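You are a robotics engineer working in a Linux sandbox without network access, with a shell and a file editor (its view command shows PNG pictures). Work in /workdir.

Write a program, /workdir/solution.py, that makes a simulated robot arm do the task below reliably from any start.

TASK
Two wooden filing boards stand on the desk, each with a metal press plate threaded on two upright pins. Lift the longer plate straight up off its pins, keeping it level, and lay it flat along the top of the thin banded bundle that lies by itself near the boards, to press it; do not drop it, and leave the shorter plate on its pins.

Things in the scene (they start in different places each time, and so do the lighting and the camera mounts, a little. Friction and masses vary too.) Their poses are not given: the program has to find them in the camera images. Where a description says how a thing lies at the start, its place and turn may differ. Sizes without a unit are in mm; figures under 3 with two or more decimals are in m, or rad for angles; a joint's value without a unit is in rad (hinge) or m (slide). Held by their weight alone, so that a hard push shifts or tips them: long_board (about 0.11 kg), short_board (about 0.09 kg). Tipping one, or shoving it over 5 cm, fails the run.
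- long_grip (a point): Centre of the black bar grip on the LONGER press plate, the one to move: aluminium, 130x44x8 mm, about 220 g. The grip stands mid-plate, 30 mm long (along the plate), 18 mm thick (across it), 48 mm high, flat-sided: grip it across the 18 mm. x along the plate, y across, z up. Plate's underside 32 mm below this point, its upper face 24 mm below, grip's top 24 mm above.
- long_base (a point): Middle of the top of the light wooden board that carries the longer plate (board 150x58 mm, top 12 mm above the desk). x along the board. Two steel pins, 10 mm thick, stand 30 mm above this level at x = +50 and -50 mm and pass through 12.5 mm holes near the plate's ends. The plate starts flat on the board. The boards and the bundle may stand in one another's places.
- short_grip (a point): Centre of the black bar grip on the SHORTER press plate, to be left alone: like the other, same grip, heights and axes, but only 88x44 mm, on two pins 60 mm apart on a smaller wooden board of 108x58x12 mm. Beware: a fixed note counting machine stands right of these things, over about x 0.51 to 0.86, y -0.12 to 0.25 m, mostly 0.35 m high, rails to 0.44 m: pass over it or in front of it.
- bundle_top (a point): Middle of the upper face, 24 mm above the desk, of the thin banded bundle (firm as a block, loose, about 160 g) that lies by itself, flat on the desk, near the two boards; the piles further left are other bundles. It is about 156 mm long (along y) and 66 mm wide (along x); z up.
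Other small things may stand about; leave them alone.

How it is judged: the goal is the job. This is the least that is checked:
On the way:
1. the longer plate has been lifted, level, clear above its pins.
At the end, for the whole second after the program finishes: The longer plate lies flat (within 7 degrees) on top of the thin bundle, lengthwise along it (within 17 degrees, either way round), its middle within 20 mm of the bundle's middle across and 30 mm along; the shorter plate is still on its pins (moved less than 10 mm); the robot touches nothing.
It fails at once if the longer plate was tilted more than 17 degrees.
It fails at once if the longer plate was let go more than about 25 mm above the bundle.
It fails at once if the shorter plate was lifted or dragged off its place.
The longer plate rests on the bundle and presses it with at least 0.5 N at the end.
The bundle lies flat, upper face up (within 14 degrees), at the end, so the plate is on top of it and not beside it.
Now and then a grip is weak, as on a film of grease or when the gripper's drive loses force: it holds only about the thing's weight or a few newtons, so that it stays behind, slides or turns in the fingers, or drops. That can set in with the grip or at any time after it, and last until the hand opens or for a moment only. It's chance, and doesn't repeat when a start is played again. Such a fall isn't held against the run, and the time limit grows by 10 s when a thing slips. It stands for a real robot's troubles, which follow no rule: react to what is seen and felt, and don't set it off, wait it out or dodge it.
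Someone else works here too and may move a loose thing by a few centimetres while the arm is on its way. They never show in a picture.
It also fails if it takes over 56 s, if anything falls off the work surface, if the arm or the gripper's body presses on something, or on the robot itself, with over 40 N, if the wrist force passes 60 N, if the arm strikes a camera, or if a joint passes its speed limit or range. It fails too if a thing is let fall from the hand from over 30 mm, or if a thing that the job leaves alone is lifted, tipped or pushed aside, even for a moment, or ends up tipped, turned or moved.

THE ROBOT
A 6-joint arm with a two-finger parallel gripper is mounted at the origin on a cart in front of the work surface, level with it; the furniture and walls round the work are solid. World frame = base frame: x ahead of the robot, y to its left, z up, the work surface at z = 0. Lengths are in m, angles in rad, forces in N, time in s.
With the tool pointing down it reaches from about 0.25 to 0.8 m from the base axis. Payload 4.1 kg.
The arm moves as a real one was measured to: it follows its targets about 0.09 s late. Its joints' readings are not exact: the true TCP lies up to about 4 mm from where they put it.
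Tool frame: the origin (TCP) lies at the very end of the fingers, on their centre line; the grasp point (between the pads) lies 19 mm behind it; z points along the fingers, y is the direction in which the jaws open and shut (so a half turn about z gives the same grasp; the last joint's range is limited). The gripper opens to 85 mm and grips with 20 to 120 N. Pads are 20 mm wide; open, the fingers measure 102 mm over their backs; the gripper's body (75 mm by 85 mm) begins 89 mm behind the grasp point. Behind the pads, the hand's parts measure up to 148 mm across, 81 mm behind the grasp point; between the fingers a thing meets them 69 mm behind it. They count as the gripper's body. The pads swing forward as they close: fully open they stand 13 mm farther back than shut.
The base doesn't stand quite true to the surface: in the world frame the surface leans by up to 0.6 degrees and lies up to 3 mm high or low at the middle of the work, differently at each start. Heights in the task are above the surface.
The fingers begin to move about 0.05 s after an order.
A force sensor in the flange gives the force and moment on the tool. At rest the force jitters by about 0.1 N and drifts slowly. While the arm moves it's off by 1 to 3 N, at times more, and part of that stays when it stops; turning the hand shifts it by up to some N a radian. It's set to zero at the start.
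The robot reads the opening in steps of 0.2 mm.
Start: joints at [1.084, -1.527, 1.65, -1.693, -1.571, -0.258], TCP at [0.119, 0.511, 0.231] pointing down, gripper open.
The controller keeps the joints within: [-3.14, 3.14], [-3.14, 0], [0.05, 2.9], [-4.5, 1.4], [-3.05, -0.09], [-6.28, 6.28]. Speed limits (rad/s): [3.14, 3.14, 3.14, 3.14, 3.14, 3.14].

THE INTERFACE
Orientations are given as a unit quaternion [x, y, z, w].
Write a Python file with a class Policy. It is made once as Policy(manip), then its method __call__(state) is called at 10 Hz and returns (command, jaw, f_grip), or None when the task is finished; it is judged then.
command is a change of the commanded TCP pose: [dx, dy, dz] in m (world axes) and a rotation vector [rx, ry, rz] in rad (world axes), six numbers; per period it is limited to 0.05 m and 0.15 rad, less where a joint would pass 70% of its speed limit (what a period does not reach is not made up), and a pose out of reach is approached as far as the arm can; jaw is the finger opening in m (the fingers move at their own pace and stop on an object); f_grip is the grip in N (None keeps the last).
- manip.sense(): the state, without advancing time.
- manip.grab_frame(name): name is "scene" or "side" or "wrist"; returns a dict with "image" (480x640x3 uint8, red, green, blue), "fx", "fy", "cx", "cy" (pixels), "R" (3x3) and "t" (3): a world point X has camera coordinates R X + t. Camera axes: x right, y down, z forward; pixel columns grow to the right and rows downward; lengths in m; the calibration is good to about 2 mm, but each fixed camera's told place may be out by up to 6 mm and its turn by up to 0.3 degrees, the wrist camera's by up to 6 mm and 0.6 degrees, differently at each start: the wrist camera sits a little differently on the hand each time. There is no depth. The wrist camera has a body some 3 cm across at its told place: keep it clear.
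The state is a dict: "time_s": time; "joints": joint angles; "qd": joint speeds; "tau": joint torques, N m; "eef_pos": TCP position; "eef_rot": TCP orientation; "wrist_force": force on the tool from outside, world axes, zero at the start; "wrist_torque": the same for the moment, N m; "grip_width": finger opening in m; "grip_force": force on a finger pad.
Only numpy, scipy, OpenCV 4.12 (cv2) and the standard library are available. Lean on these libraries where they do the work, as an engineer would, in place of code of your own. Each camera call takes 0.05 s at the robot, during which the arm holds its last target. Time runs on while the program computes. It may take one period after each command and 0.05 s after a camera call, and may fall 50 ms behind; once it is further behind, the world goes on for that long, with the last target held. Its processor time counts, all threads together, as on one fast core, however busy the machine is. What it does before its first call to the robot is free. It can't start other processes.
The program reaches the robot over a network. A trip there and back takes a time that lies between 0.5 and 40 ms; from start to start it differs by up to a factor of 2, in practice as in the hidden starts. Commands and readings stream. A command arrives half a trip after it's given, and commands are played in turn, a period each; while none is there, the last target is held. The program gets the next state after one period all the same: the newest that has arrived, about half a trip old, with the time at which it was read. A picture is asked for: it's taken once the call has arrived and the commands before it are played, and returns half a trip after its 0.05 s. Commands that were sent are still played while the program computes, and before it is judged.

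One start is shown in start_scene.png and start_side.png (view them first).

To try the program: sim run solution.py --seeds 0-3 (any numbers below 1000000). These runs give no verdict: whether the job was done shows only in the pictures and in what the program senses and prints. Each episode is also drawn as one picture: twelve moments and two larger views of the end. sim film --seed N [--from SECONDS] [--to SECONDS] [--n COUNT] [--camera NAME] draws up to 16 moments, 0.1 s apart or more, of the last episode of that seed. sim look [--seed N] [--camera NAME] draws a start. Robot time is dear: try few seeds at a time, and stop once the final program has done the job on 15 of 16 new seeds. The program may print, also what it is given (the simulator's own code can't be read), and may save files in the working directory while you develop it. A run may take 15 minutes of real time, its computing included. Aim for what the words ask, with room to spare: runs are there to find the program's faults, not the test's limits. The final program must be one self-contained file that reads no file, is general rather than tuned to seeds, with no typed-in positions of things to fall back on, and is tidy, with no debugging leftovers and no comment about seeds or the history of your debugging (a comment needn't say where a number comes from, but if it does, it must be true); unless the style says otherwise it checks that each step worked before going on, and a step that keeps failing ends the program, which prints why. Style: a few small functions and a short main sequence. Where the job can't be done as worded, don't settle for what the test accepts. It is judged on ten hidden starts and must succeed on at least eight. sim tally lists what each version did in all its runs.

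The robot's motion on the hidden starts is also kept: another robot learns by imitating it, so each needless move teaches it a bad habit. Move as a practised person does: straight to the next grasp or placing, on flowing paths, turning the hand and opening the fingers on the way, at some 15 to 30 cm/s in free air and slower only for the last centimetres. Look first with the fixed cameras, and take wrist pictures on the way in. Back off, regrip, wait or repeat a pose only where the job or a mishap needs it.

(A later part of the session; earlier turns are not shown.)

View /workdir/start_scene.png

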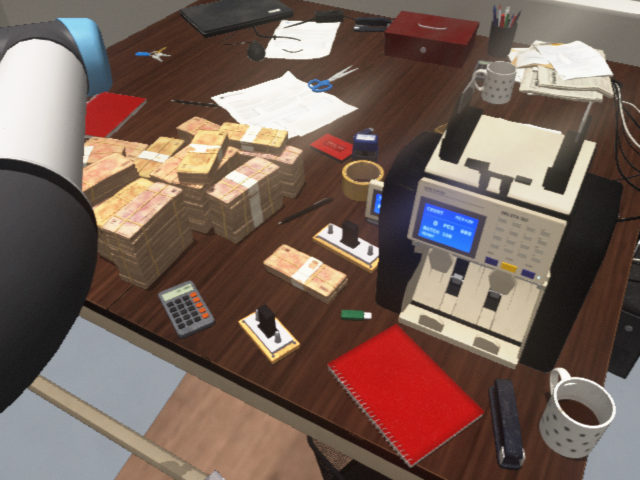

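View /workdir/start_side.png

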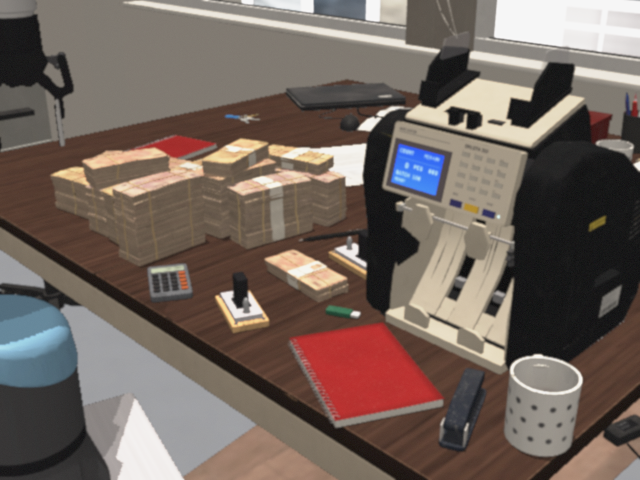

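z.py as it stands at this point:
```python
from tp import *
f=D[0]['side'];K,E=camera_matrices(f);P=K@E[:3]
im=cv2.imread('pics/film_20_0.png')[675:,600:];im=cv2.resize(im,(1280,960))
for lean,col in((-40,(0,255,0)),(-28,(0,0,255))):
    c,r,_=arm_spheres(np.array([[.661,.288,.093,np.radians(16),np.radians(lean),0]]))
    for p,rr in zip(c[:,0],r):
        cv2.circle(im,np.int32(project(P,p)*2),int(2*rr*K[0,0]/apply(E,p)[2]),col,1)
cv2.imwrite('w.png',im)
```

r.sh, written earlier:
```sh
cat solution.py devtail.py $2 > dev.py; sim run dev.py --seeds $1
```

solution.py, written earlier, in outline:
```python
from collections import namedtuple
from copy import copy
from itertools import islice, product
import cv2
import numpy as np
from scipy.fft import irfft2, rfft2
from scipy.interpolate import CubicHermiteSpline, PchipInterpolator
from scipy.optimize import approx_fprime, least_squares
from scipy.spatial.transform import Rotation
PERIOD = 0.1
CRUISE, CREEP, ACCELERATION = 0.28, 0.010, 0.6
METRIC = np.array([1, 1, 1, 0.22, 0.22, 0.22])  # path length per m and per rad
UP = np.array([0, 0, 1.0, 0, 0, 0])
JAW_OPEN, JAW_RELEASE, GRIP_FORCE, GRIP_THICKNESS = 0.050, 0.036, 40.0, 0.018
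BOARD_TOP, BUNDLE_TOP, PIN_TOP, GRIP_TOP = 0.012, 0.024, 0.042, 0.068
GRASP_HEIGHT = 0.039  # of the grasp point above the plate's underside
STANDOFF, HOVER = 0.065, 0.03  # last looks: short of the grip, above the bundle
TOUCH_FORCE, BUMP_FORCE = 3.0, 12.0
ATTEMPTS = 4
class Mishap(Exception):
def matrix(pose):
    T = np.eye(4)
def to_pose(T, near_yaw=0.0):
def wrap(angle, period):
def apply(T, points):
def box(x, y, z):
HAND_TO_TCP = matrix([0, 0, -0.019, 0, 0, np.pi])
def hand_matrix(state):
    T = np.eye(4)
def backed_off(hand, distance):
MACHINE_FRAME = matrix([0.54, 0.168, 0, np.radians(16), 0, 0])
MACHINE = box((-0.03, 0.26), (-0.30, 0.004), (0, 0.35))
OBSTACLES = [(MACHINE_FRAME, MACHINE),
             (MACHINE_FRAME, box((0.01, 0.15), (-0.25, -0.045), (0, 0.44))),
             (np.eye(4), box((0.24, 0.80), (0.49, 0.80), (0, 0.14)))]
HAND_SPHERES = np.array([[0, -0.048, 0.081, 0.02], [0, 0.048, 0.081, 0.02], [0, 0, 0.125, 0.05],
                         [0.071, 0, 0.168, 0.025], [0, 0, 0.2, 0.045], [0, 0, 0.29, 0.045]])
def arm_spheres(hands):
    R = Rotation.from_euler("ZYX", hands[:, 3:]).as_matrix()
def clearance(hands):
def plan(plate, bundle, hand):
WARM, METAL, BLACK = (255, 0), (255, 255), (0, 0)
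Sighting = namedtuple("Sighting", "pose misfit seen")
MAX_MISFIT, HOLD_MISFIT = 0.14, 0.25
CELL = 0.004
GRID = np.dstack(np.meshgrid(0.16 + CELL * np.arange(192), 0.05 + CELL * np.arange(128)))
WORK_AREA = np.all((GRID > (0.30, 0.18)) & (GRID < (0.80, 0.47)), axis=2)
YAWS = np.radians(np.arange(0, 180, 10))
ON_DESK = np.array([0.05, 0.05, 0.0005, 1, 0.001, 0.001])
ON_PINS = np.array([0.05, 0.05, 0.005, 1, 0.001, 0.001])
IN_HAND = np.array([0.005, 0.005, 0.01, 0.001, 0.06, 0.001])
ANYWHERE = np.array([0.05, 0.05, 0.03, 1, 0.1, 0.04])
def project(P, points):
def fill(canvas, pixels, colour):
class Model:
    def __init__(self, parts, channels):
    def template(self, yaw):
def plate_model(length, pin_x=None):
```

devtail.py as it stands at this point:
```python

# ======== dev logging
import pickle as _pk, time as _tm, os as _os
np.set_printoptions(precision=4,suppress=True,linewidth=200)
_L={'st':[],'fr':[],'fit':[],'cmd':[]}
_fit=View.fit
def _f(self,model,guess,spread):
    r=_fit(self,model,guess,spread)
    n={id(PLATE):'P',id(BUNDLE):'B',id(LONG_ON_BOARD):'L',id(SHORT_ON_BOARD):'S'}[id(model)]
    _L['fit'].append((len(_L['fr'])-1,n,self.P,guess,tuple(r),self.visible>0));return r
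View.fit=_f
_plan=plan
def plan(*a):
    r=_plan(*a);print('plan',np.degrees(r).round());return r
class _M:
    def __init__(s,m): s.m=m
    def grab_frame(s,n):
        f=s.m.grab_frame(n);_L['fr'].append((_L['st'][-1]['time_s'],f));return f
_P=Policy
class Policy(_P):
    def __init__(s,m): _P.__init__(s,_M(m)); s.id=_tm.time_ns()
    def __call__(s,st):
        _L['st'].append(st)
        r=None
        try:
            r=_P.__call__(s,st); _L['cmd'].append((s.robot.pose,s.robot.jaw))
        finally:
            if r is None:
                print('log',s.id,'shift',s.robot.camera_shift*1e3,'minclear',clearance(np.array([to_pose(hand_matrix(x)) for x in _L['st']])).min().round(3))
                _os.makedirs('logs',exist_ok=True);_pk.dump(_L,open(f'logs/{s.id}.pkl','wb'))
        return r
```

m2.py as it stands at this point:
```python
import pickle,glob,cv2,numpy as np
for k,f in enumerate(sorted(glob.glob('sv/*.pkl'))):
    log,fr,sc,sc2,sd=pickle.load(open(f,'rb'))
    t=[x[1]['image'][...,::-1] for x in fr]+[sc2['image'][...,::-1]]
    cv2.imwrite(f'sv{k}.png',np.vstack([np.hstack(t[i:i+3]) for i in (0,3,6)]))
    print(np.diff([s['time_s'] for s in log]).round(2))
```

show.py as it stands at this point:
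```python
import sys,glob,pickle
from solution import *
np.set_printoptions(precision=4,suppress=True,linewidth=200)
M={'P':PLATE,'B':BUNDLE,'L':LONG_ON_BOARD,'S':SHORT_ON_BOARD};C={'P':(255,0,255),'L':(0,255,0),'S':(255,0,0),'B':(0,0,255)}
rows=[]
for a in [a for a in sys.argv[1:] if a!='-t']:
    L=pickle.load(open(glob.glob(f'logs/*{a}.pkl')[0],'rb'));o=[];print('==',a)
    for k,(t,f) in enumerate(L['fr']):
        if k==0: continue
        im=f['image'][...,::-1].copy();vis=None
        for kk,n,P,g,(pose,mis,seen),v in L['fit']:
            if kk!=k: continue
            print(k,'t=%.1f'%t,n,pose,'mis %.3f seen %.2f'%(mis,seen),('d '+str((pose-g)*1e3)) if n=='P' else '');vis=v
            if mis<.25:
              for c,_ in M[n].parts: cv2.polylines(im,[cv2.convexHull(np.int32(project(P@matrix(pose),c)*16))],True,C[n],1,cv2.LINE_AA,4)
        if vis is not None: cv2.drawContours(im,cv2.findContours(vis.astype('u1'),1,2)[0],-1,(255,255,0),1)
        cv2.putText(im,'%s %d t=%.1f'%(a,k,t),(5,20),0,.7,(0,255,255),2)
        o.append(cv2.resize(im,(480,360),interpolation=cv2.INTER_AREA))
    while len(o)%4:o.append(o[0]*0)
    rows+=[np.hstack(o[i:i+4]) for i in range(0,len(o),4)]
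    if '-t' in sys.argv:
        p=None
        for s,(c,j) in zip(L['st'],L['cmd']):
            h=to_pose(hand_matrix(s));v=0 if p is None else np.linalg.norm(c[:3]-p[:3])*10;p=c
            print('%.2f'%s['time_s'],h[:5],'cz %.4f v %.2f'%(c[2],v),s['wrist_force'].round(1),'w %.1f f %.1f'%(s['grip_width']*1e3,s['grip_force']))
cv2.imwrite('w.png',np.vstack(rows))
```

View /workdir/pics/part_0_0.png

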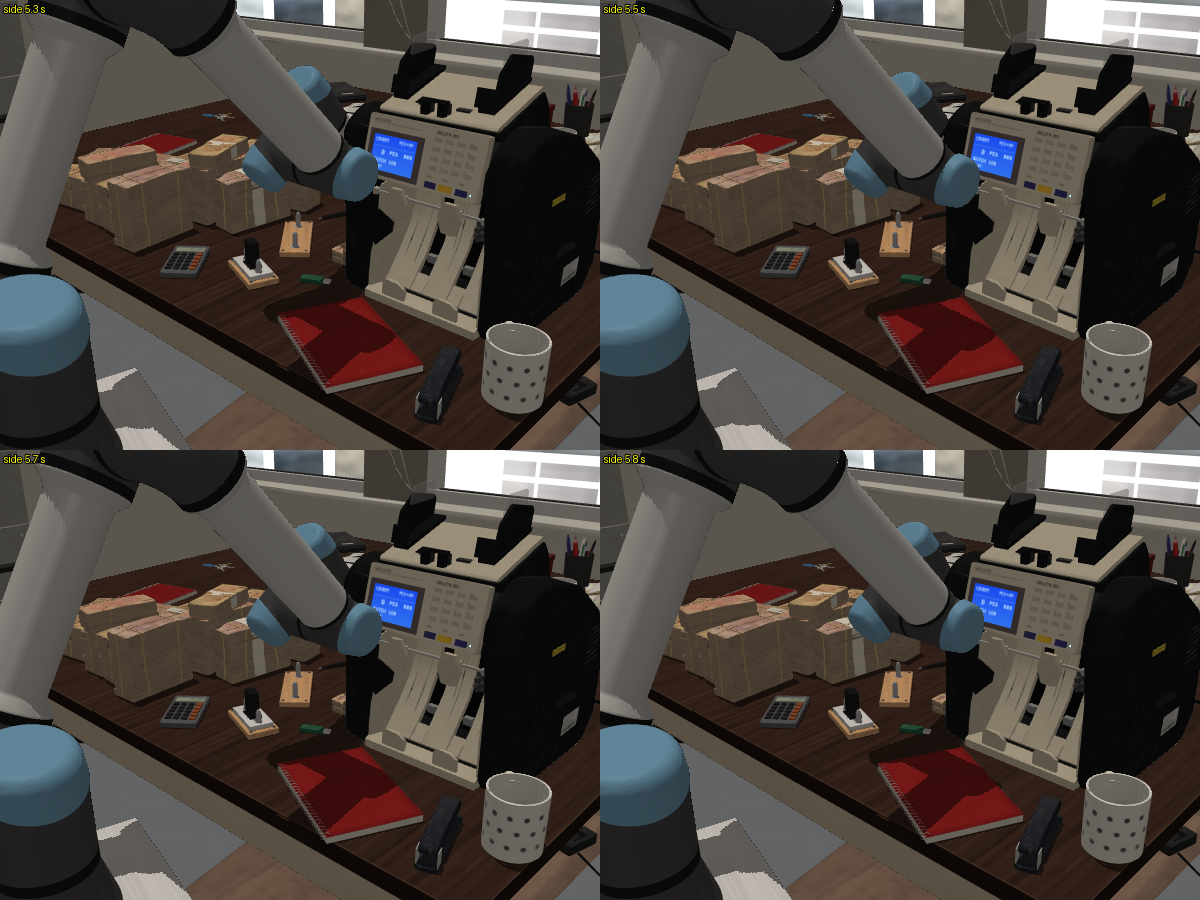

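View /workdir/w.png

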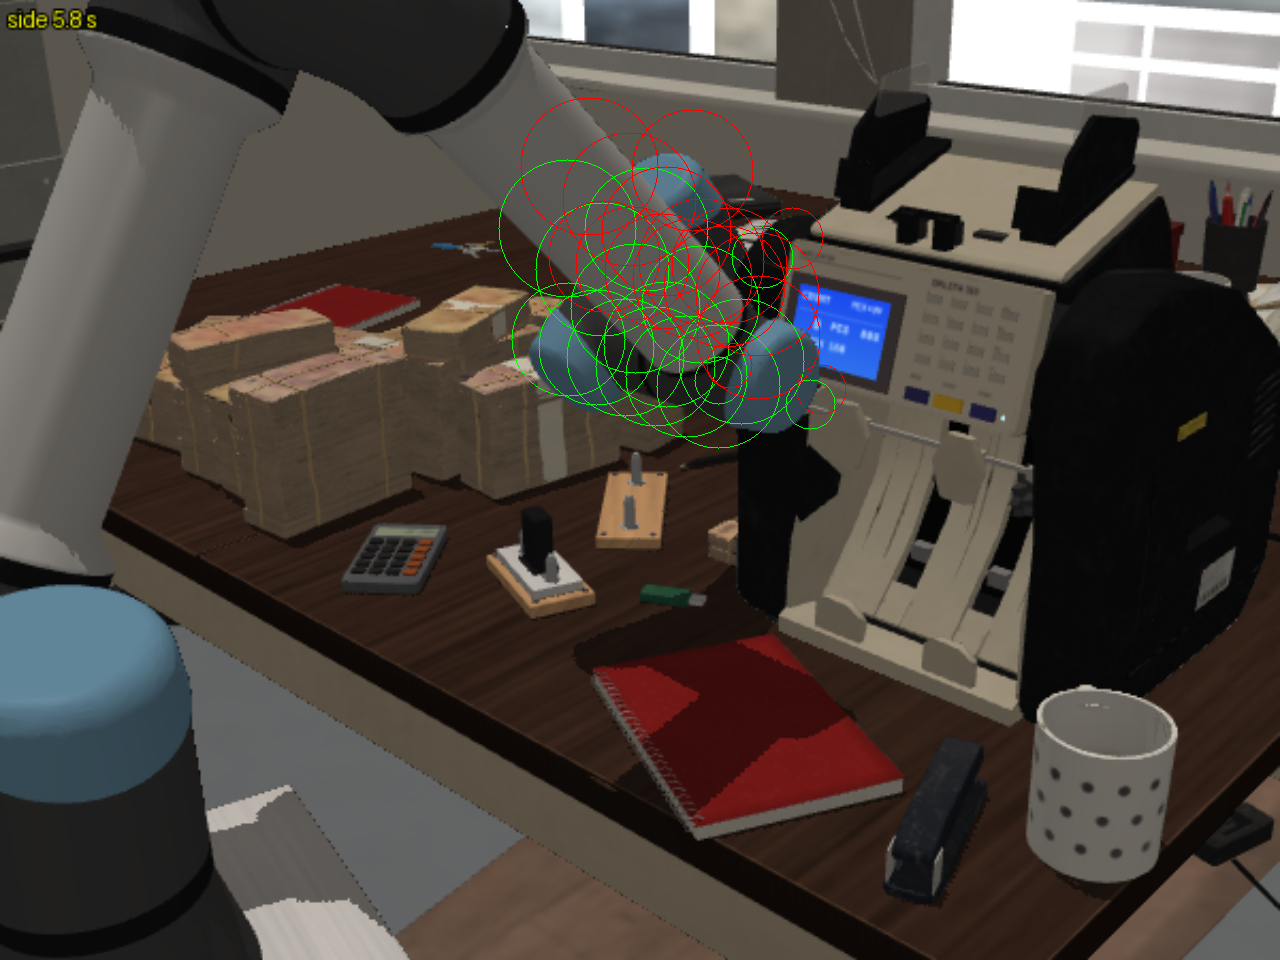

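```bash
cd /workdir; cat > z.py <<'E'
import pickle,glob
from solution import *
L=pickle.load(open(glob.glob('logs/*679012.pkl')[0],'rb'))
R=[]
for k in(3,6,7,11):
    im=L['fr'][k][1]['image'];m=material_maps(im)
    f=cv2.GaussianBlur(im,(3,3),.7).astype('f4')
    d=np.clip((f[...,0]-f[...,2])*4,0,255).astype('u1')
    x=240 if k!=7 else 140
    o=[cv2.resize(a[70:420,x:x+160],None,fx=2,fy=2,interpolation=cv2.INTER_CUBIC) for a in (im[...,::-1],(np.dstack([m[...,1],m[...,0],m[...,0]])*255).astype('u1'),cv2.applyColorMap(d,cv2.COLORMAP_JET))]
    R.append(np.hstack(o))
print(L['fr'][6][1]['image'][270,270:380:3].tolist())
cv2.imwrite('w.png',np.vstack([np.hstack(R[:2]),np.hstack(R[2:])]))
E
python3 z.py
python3 - <<'E'
s=open('devtail.py').read()
s=s.replace("_L={'st':[],'fr':[],'fit':[],'cmd':[]}","""_ID=_tm.time_ns();_F=open(f'logs/{_ID}.pkl','wb')
class _A(list):
    def __init__(s,k): s.k=k
    def append(s,x): list.append(s,x);_pk.dump((s.k,x),_F);_F.flush()
_L={k:_A(k) for k in('st','fr','fit','cmd')}""")
s=s.replace("s.id=_tm.time_ns()","s.id=_ID;print('log',str(_ID)[-6:])").replace("'log',s.id,'shift'","'shift'")
s=s.replace("                _os.makedirs('logs',exist_ok=True);_pk.dump(_L,open(f'logs/{s.id}.pkl','wb'))\n","")
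open('devtail.py','w').write(s)
open('ld.py','w').write('''import pickle,glob
def load(a):
    f=open(glob.glob(f'logs/*{a}.pkl')[0],'rb');x=pickle.load(f)
    if isinstance(x,dict): return x
    L={k:[] for k in('st','fr','fit','cmd')}
    try:
        while 1: L[x[0]].append(x[1]);x=pickle.load(f)
    except EOFError: return L
''')
s=open('show.py').read()
s=s.replace("pickle.load(open(glob.glob(f'logs/*{a}.pkl')[0],'rb'))","load(a)").replace("import sys,","from ld import load\nimport sys,")
open('show.py','w').write(s)
E
cat > stop.py <<'E'
_ch=Job.check_hold
def _c(self):
    h=self.hold;v=_ch(self);self.hold=h;return v
Job.check_hold=_c
E
sh r.sh 0 stop.py
```

View /workdir/w.png

```text
[[131, 87, 66], [131, 115, 105], [131, 126, 117], [132, 129, 119], [131, 126, 118], [118, 114, 106], [40, 36, 34], [247, 240, 195], [247, 231, 186], [247, 247, 247], [247, 247, 247], [247, 247, 247], [247, 247, 247], [247, 247, 247], [247, 247, 247], [149, 151, 142], [47, 43, 45], [48, 46, 48], [47, 45, 47], [51, 50, 52], [48, 47, 50], [49, 46, 49], [48, 45, 48], [47, 46, 47], [45, 43, 46], [74, 73, 70], [247, 247, 247], [247, 247, 247], [247, 247, 247], [247, 247, 247], [247, 247, 246], [247, 247, 225], [247, 247, 225], [247, 242, 203], [221, 170, 134], [36, 34, 36], [121, 117, 110]]
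seed 0: ran (8.55 s)
  peaks (forces smoothed over 0.04 s; joint_speed as a share of its limit): {'wrist_N': 17.68, 'joint_speed': 0.4}
  printed:
    log 786762
    plan [ 55. -30.  15.]
    plan [ 57. -40.  16.]
    the plate has shifted in the fingers
    the bundle is hidden: going by where it was last seen
    done: the plate lies on the bundle
    shift [ 2.6468  2.6657 -2.6717] minclear 0.011
seed 0 drawn, picture: /workdir/pics/film_21_0.png
1 run
```

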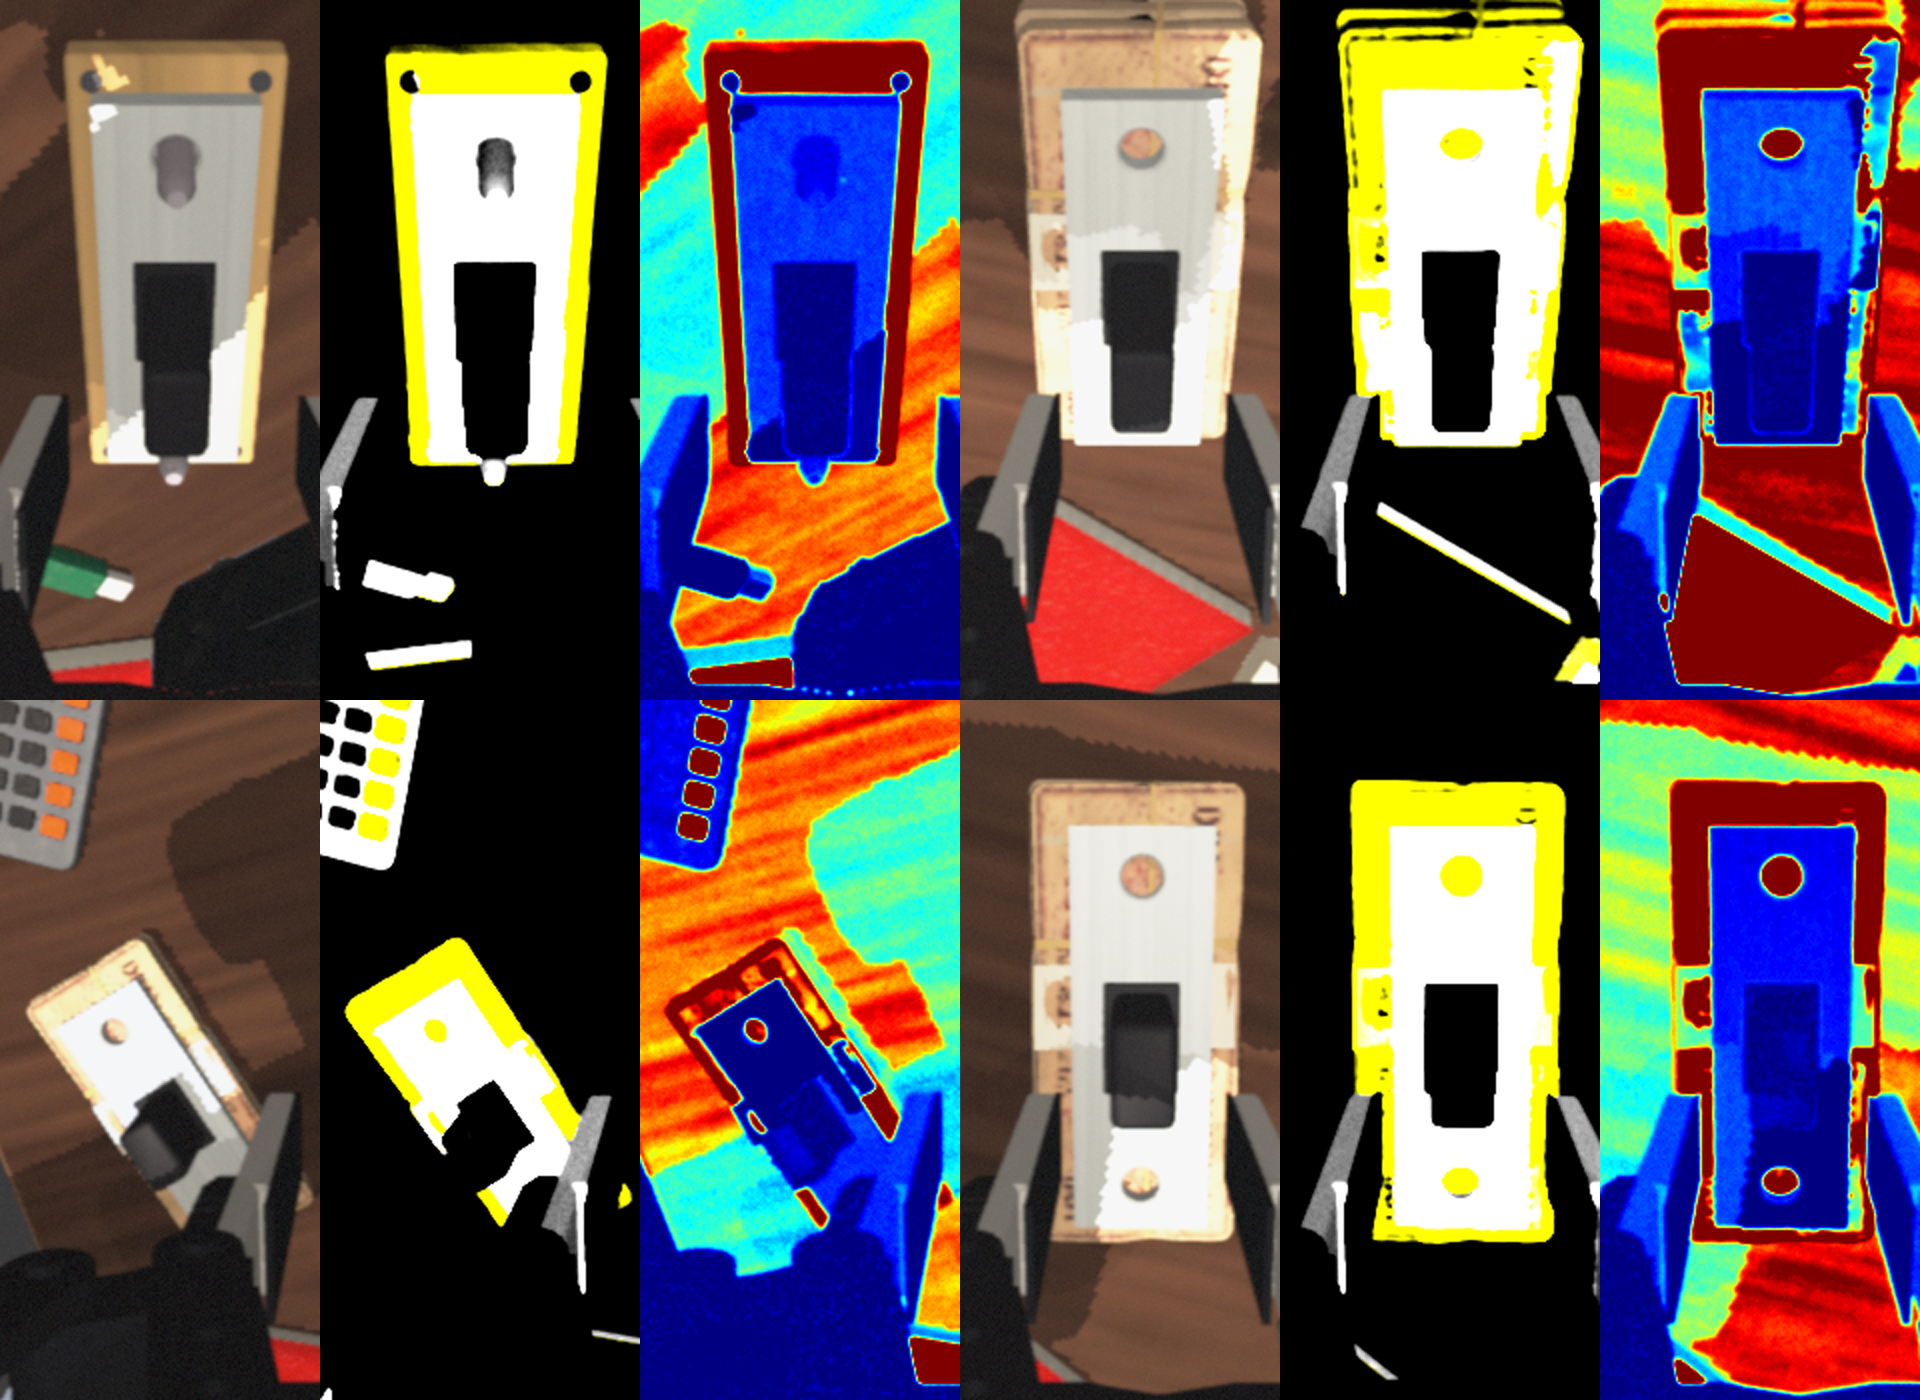

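```bash
cd /workdir; python3 show.py 786762 -t
```

View /workdir/w.png

```text
== 786762
1 t=0.0 B [0.664  0.2894 0.     0.2621 0.     0.    ] mis 0.087 seen 0.55 
1 t=0.0 L [0.5696 0.4077 0.0158 0.9649 0.     0.    ] mis 0.081 seen 0.83 
1 t=0.0 S [0.4296 0.3299 0.012  1.4377 0.     0.    ] mis 0.053 seen 0.73 
2 t=1.7 B [0.6872 0.2972 0.     0.2824 0.     0.    ] mis 0.123 seen 0.26 
2 t=1.7 L [0.5655 0.4072 0.0092 1.001  0.     0.    ] mis 0.041 seen 0.73 
3 t=2.5 L [0.5656 0.4081 0.0049 0.9955 0.     0.    ] mis 0.024 seen 0.62 
4 t=4.2 P [ 0.5654  0.4081  0.0419  0.9955 -0.0113  0.0002] mis 0.053 seen 0.19 d [ -0.2146   0.1077   0.8478   0.     -11.664    0.    ]
4 t=4.2 B [ 0.6337  0.3224 -0.0071  2.8948  0.      0.    ] mis 0.174 seen 0.02 
4 t=4.2 B [ 0.6491  0.3103 -0.0071  3.0587  0.      0.    ] mis 0.141 seen 0.02 
4 t=4.2 B [ 0.7555  0.3091 -0.0071  0.1915  0.      0.    ] mis 0.040 seen 0.02 
5 t=5.3 P [ 0.6894  0.3011  0.0559  0.2945 -0.1065 -0.0001] mis 0.134 seen 0.24 d [   4.3934    1.5845    3.4105    0.     -107.0175    0.    ]
5 t=5.3 B [ 0.7076  0.3003 -0.0071  0.3957  0.      0.    ] mis 0.240 seen 0.03 
5 t=5.3 B [ 0.6652  0.2747 -0.0071  0.5317  0.      0.    ] mis 0.132 seen 0.01 
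5 t=5.3 B [ 0.646   0.355  -0.0071  1.8728  0.      0.    ] mis 0.000 seen 0.00 
6 t=7.2 P [ 0.6872  0.2982  0.0187  0.2815 -0.0005  0.0213] mis 0.066 seen 0.76 d [ -4.7922   0.1634  13.8366 -67.5638  -0.545   21.3291]
6 t=7.2 B [ 0.6692  0.2776 -0.0071  0.534   0.      0.    ] mis 0.120 seen 0.06 
6 t=7.2 B [ 0.6563  0.2886 -0.0071  3.3904  0.      0.    ] mis 0.069 seen 0.05 
6 t=7.2 B [ 0.6626  0.2777 -0.0071  0.4794  0.      0.    ] mis 0.100 seen 0.05 
0.00 [0.1191 0.5113 0.2501 1.3421 0.0001] cz 0.2495 v 0.00 [0. 0. 0.] w 85.4 f 0.0
0.22 [ 0.1204  0.511   0.25    1.341  -0.0017] cz 0.2484 v 0.11 [-1.1  0.5 -0.4] w 80.7 f 0.0
0.32 [ 0.1263  0.5092  0.2493  1.3359 -0.0091] cz 0.2473 v 0.17 [-1.2  0.4  0.4] w 65.8 f 0.0
0.42 [ 0.1377  0.5059  0.2483  1.326  -0.0228] cz 0.2466 v 0.22 [-1.5  0.3 -0.4] w 51.2 f 0.0
0.52 [ 0.1544  0.5009  0.2472  1.3115 -0.0429] cz 0.2467 v 0.26 [-0.6  0.6 -0.7] w 49.9 f 0.0
0.62 [ 0.1759  0.4944  0.2467  1.2926 -0.069 ] cz 0.2473 v 0.26 [-1.1  0.6 -0.1] w 49.9 f 0.0
0.72 [ 0.2004  0.487   0.2468  1.271  -0.0986] cz 0.2481 v 0.26 [-0.5  0.1 -0.2] w 49.9 f 0.0
0.82 [ 0.2253  0.4795  0.2474  1.2492 -0.1287] cz 0.2488 v 0.26 [-1.1  0.1  1. ] w 49.9 f 0.0
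0.92 [ 0.2502  0.472   0.2482  1.2274 -0.1589] cz 0.2489 v 0.26 [ 0.2 -0.2 -0.3] w 49.9 f 0.0
1.02 [ 0.2751  0.4645  0.2488  1.2057 -0.1892] cz 0.2482 v 0.26 [0.8 0.  0.5] w 49.9 f 0.0
1.12 [ 0.3     0.457   0.2488  1.1839 -0.2193] cz 0.2461 v 0.26 [-0.4  0.7  0.8] w 49.9 f 0.0
1.22 [ 0.3249  0.4495  0.2478  1.1622 -0.2495] cz 0.2423 v 0.26 [1.4 0.3 0.4] w 49.9 f 0.0
1.32 [ 0.3497  0.442   0.2455  1.1405 -0.2795] cz 0.2361 v 0.26 [-0.4  0.2  0.6] w 49.9 f 0.0
1.42 [ 0.3743  0.4347  0.2413  1.1191 -0.3094] cz 0.2272 v 0.26 [0.1 0.  0.9] w 49.9 f 0.0
1.52 [ 0.3984  0.4274  0.2348  1.0982 -0.3387] cz 0.2163 v 0.24 [0.9 0.4 1.9] w 49.9 f 0.0
1.62 [ 0.4212  0.4204  0.2256  1.0783 -0.3661] cz 0.2048 v 0.21 [ 1.  -0.3  2.5] w 49.9 f 0.0
1.72 [ 0.4408  0.4144  0.2147  1.0611 -0.3897] cz 0.1897 v 0.26 [1.9 0.6 1.5] w 49.9 f 0.0
1.88 [ 0.4602  0.4081  0.2016  1.0452 -0.4182] cz 0.1743 v 0.25 [0.2 0.7 3.6] w 49.9 f 0.0
1.98 [ 0.4771  0.3995  0.1878  1.0321 -0.4571] cz 0.1580 v 0.25 [ 1.4 -0.4  2.2] w 49.9 f 0.0
2.08 [ 0.4933  0.3879  0.172   1.0202 -0.5111] cz 0.1399 v 0.25 [ 1.  -0.7  2.6] w 49.9 f 0.0
2.18 [ 0.508   0.3766  0.1552  1.0114 -0.5719] cz 0.1221 v 0.21 [ 0.3 -0.6  2.9] w 49.9 f 0.0
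2.28 [ 0.5211  0.3679  0.1373  1.0049 -0.6297] cz 0.1074 v 0.17 [ 1.7 -0.6  2.9] w 49.9 f 0.0
2.38 [ 0.5315  0.3649  0.12    1.0011 -0.6709] cz 0.0980 v 0.12 [ 0.5 -2.1  1.7] w 49.9 f 0.0
2.48 [ 0.5387  0.3676  0.1063  0.9999 -0.6909] cz 0.0885 v 0.12 [ 0.7 -2.1  1.7] w 49.9 f 0.0
2.65 [ 0.5441  0.3733  0.0958  1.0006 -0.6987] cz 0.0790 v 0.12 [ 1.  -1.6  3.8] w 49.9 f 0.0
2.75 [ 0.5479  0.3785  0.0873  1.0002 -0.7011] cz 0.0696 v 0.12 [ 0.7 -1.   2.9] w 49.9 f 0.0
2.85 [ 0.5518  0.3845  0.0778  0.999  -0.7015] cz 0.0604 v 0.12 [ 0.8 -2.1  3.2] w 49.9 f 0.0
2.95 [ 0.5555  0.3908  0.0684  0.9976 -0.7008] cz 0.0512 v 0.12 [ 1.1 -1.1  3.7] w 49.9 f 0.0
3.05 [ 0.5592  0.3972  0.0592  0.9965 -0.6996] cz 0.0452 v 0.08 [ 1.5 -1.8  3.2] w 49.9 f 0.0
3.15 [ 0.5626  0.4032  0.0507  0.9957 -0.6984] cz 0.0439 v 0.02 [ 1.1 -1.2  2.1] w 49.9 f 0.0
3.25 [ 0.5648  0.4069  0.0454  0.9953 -0.6979] cz 0.0439 v 0.00 [ 1.2 -1.2  3.2] w 49.9 f 0.0
3.35 [ 0.5655  0.4079  0.0439  0.9954 -0.6979] cz 0.0439 v 0.00 [ 0.7 -1.2  3.4] w 49.9 f 0.0
3.45 [ 0.5656  0.4081  0.0439  0.9954 -0.6981] cz 0.0439 v 0.00 [ 0.6 -1.1  3. ] w 45.2 f 0.0
3.55 [ 0.5656  0.4081  0.0439  0.9954 -0.6981] cz 0.0439 v 0.00 [ 0.6 -1.2  3.3] w 30.3 f 0.0
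3.65 [ 0.5658  0.4082  0.0443  0.996  -0.699 ] cz 0.0498 v 0.06 [ 0.7 -1.   6.5] w 16.6 f 44.6
3.75 [ 0.5655  0.408   0.0451  0.9949 -0.6975] cz 0.0595 v 0.10 [ 0.7 -1.  -1.1] w 16.6 f 43.7
3.85 [ 0.5654  0.408   0.0509  0.9946 -0.6969] cz 0.0693 v 0.10 [ 0.8 -1.4  0.4] w 16.6 f 43.7
3.95 [ 0.5655  0.408   0.0604  0.9949 -0.6973] cz 0.0791 v 0.10 [ 0.8 -0.9  0.3] w 16.6 f 43.7
4.05 [ 0.5656  0.408   0.0702  0.9949 -0.6974] cz 0.0859 v 0.07 [ 0.9 -0.9  0.3] w 16.6 f 43.7
4.15 [ 0.5656  0.408   0.0794  0.9952 -0.6978] cz 0.0961 v 0.11 [ 0.7 -0.6  1. ] w 16.6 f 43.7
4.32 [ 0.5664  0.4071  0.0878  0.9889 -0.6971] cz 0.1013 v 0.14 [ 0.4 -0.4 -1. ] w 16.6 f 43.7
4.42 [ 0.5714  0.4029  0.0961  0.9612 -0.6976] cz 0.1019 v 0.18 [0.2 0.1 1.5] w 16.6 f 43.7
4.52 [ 0.5813  0.3939  0.1007  0.9032 -0.6976] cz 0.1019 v 0.20 [ 0.6 -0.8  1. ] w 16.6 f 43.7
4.62 [ 0.5946  0.3817  0.1015  0.8248 -0.697 ] cz 0.1019 v 0.20 [ 0.7 -1.8  0.8] w 16.6 f 43.8
4.72 [ 0.6094  0.3682  0.1014  0.7374 -0.6966] cz 0.1019 v 0.20 [ 1.2 -2.   0.8] w 16.6 f 43.8
4.82 [ 0.6245  0.3545  0.1014  0.649  -0.6965] cz 0.1019 v 0.20 [ 2.  -2.2  0.3] w 16.6 f 43.8
4.92 [ 0.6396  0.3407  0.1014  0.5604 -0.6964] cz 0.1019 v 0.19 [ 2.8 -1.8  1.2] w 16.6 f 43.7
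5.02 [ 0.6545  0.3272  0.1013  0.4728 -0.6964] cz 0.0998 v 0.15 [ 2.6 -2.9  0.7] w 16.6 f 43.7
5.12 [ 0.6681  0.3149  0.101   0.3933 -0.6969] cz 0.0936 v 0.11 [ 1.9 -3.   0.9] w 16.6 f 43.7
5.22 [ 0.6786  0.3055  0.0983  0.3325 -0.6977] cz 0.0859 v 0.08 [ 3.7 -3.8  2.1] w 16.6 f 43.7
5.32 [ 0.6847  0.2998  0.0921  0.2961 -0.6977] cz 0.0782 v 0.08 [ 3.2 -3.4  0.2] w 16.6 f 43.7
5.48 [ 0.6871  0.2976  0.0838  0.2813 -0.6975] cz 0.0702 v 0.08 [ 2.7 -3.3  1.8] w 16.6 f 43.7
5.58 [ 0.6876  0.297   0.0767  0.2782 -0.6975] cz 0.0623 v 0.08 [ 2.4 -3.4  1.3] w 16.6 f 43.7
5.68 [ 0.6873  0.2973  0.0687  0.2795 -0.6972] cz 0.0589 v 0.03 [ 3.1 -3.5  1.4] w 16.6 f 43.7
5.78 [ 0.6868  0.2975  0.0617  0.2816 -0.6967] cz 0.0579 v 0.01 [ 2.7 -3.6  0.6] w 16.6 f 43.7
5.88 [ 0.6867  0.2976  0.0584  0.2821 -0.6967] cz 0.0569 v 0.01 [ 3.  -3.4  0.9] w 16.6 f 43.7
5.98 [ 0.6868  0.2977  0.0573  0.2822 -0.6971] cz 0.0559 v 0.01 [ 2.6 -3.2  1.3] w 16.6 f 43.7
6.08 [ 0.6868  0.2976  0.0563  0.2822 -0.6972] cz 0.0549 v 0.01 [ 2.8 -2.7  0.5] w 16.6 f 43.7
6.18 [ 0.6871  0.2978  0.0561  0.2824 -0.6989] cz 0.0561 v 0.01 [ 1.4 -3.3  7.5] w 16.6 f 44.3
6.28 [ 0.6874  0.2978  0.0561  0.2826 -0.7   ] cz 0.0561 v 0.00 [ 2.6 -3.1  6.2] w 16.6 f 44.1
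6.38 [ 0.6872  0.2978  0.0562  0.2825 -0.6993] cz 0.0561 v 0.00 [ 2.8 -2.9  3.7] w 21.4 f 0.2
6.48 [ 0.6866  0.299   0.056   0.2834 -0.6988] cz 0.0606 v 0.06 [-1.3  9.9  2.9] w 35.3 f 0.0
6.58 [ 0.6855  0.2989  0.0568  0.2836 -0.6981] cz 0.0697 v 0.12 [1.3 8.9 1.1] w 36.0 f 0.0
6.68 [ 0.6814  0.2977  0.0619  0.2836 -0.6979] cz 0.0834 v 0.18 [2.5 9.5 0.6] w 36.0 f 0.0
6.78 [ 0.6735  0.2955  0.0716  0.2836 -0.6977] cz 0.0987 v 0.20 [ 0.9 10.2  0.4] w 36.0 f 0.0
6.88 [ 0.6626  0.2925  0.0853  0.2839 -0.698 ] cz 0.1095 v 0.14 [ 1.9 11.7  1.5] w 36.0 f 0.0
6.98 [ 0.6514  0.2893  0.0996  0.2839 -0.6987] cz 0.1157 v 0.08 [ 0.3 12.5  1.3] w 36.0 f 0.0
7.08 [ 0.6432  0.287   0.1098  0.2841 -0.6991] cz 0.1173 v 0.02 [ 0.5 13.2  1.6] w 36.0 f 0.0
7.18 [ 0.6387  0.2858  0.1156  0.2842 -0.6994] cz 0.1173 v 0.00 [-1.9 13.7  3.2] w 36.0 f 0.0
```

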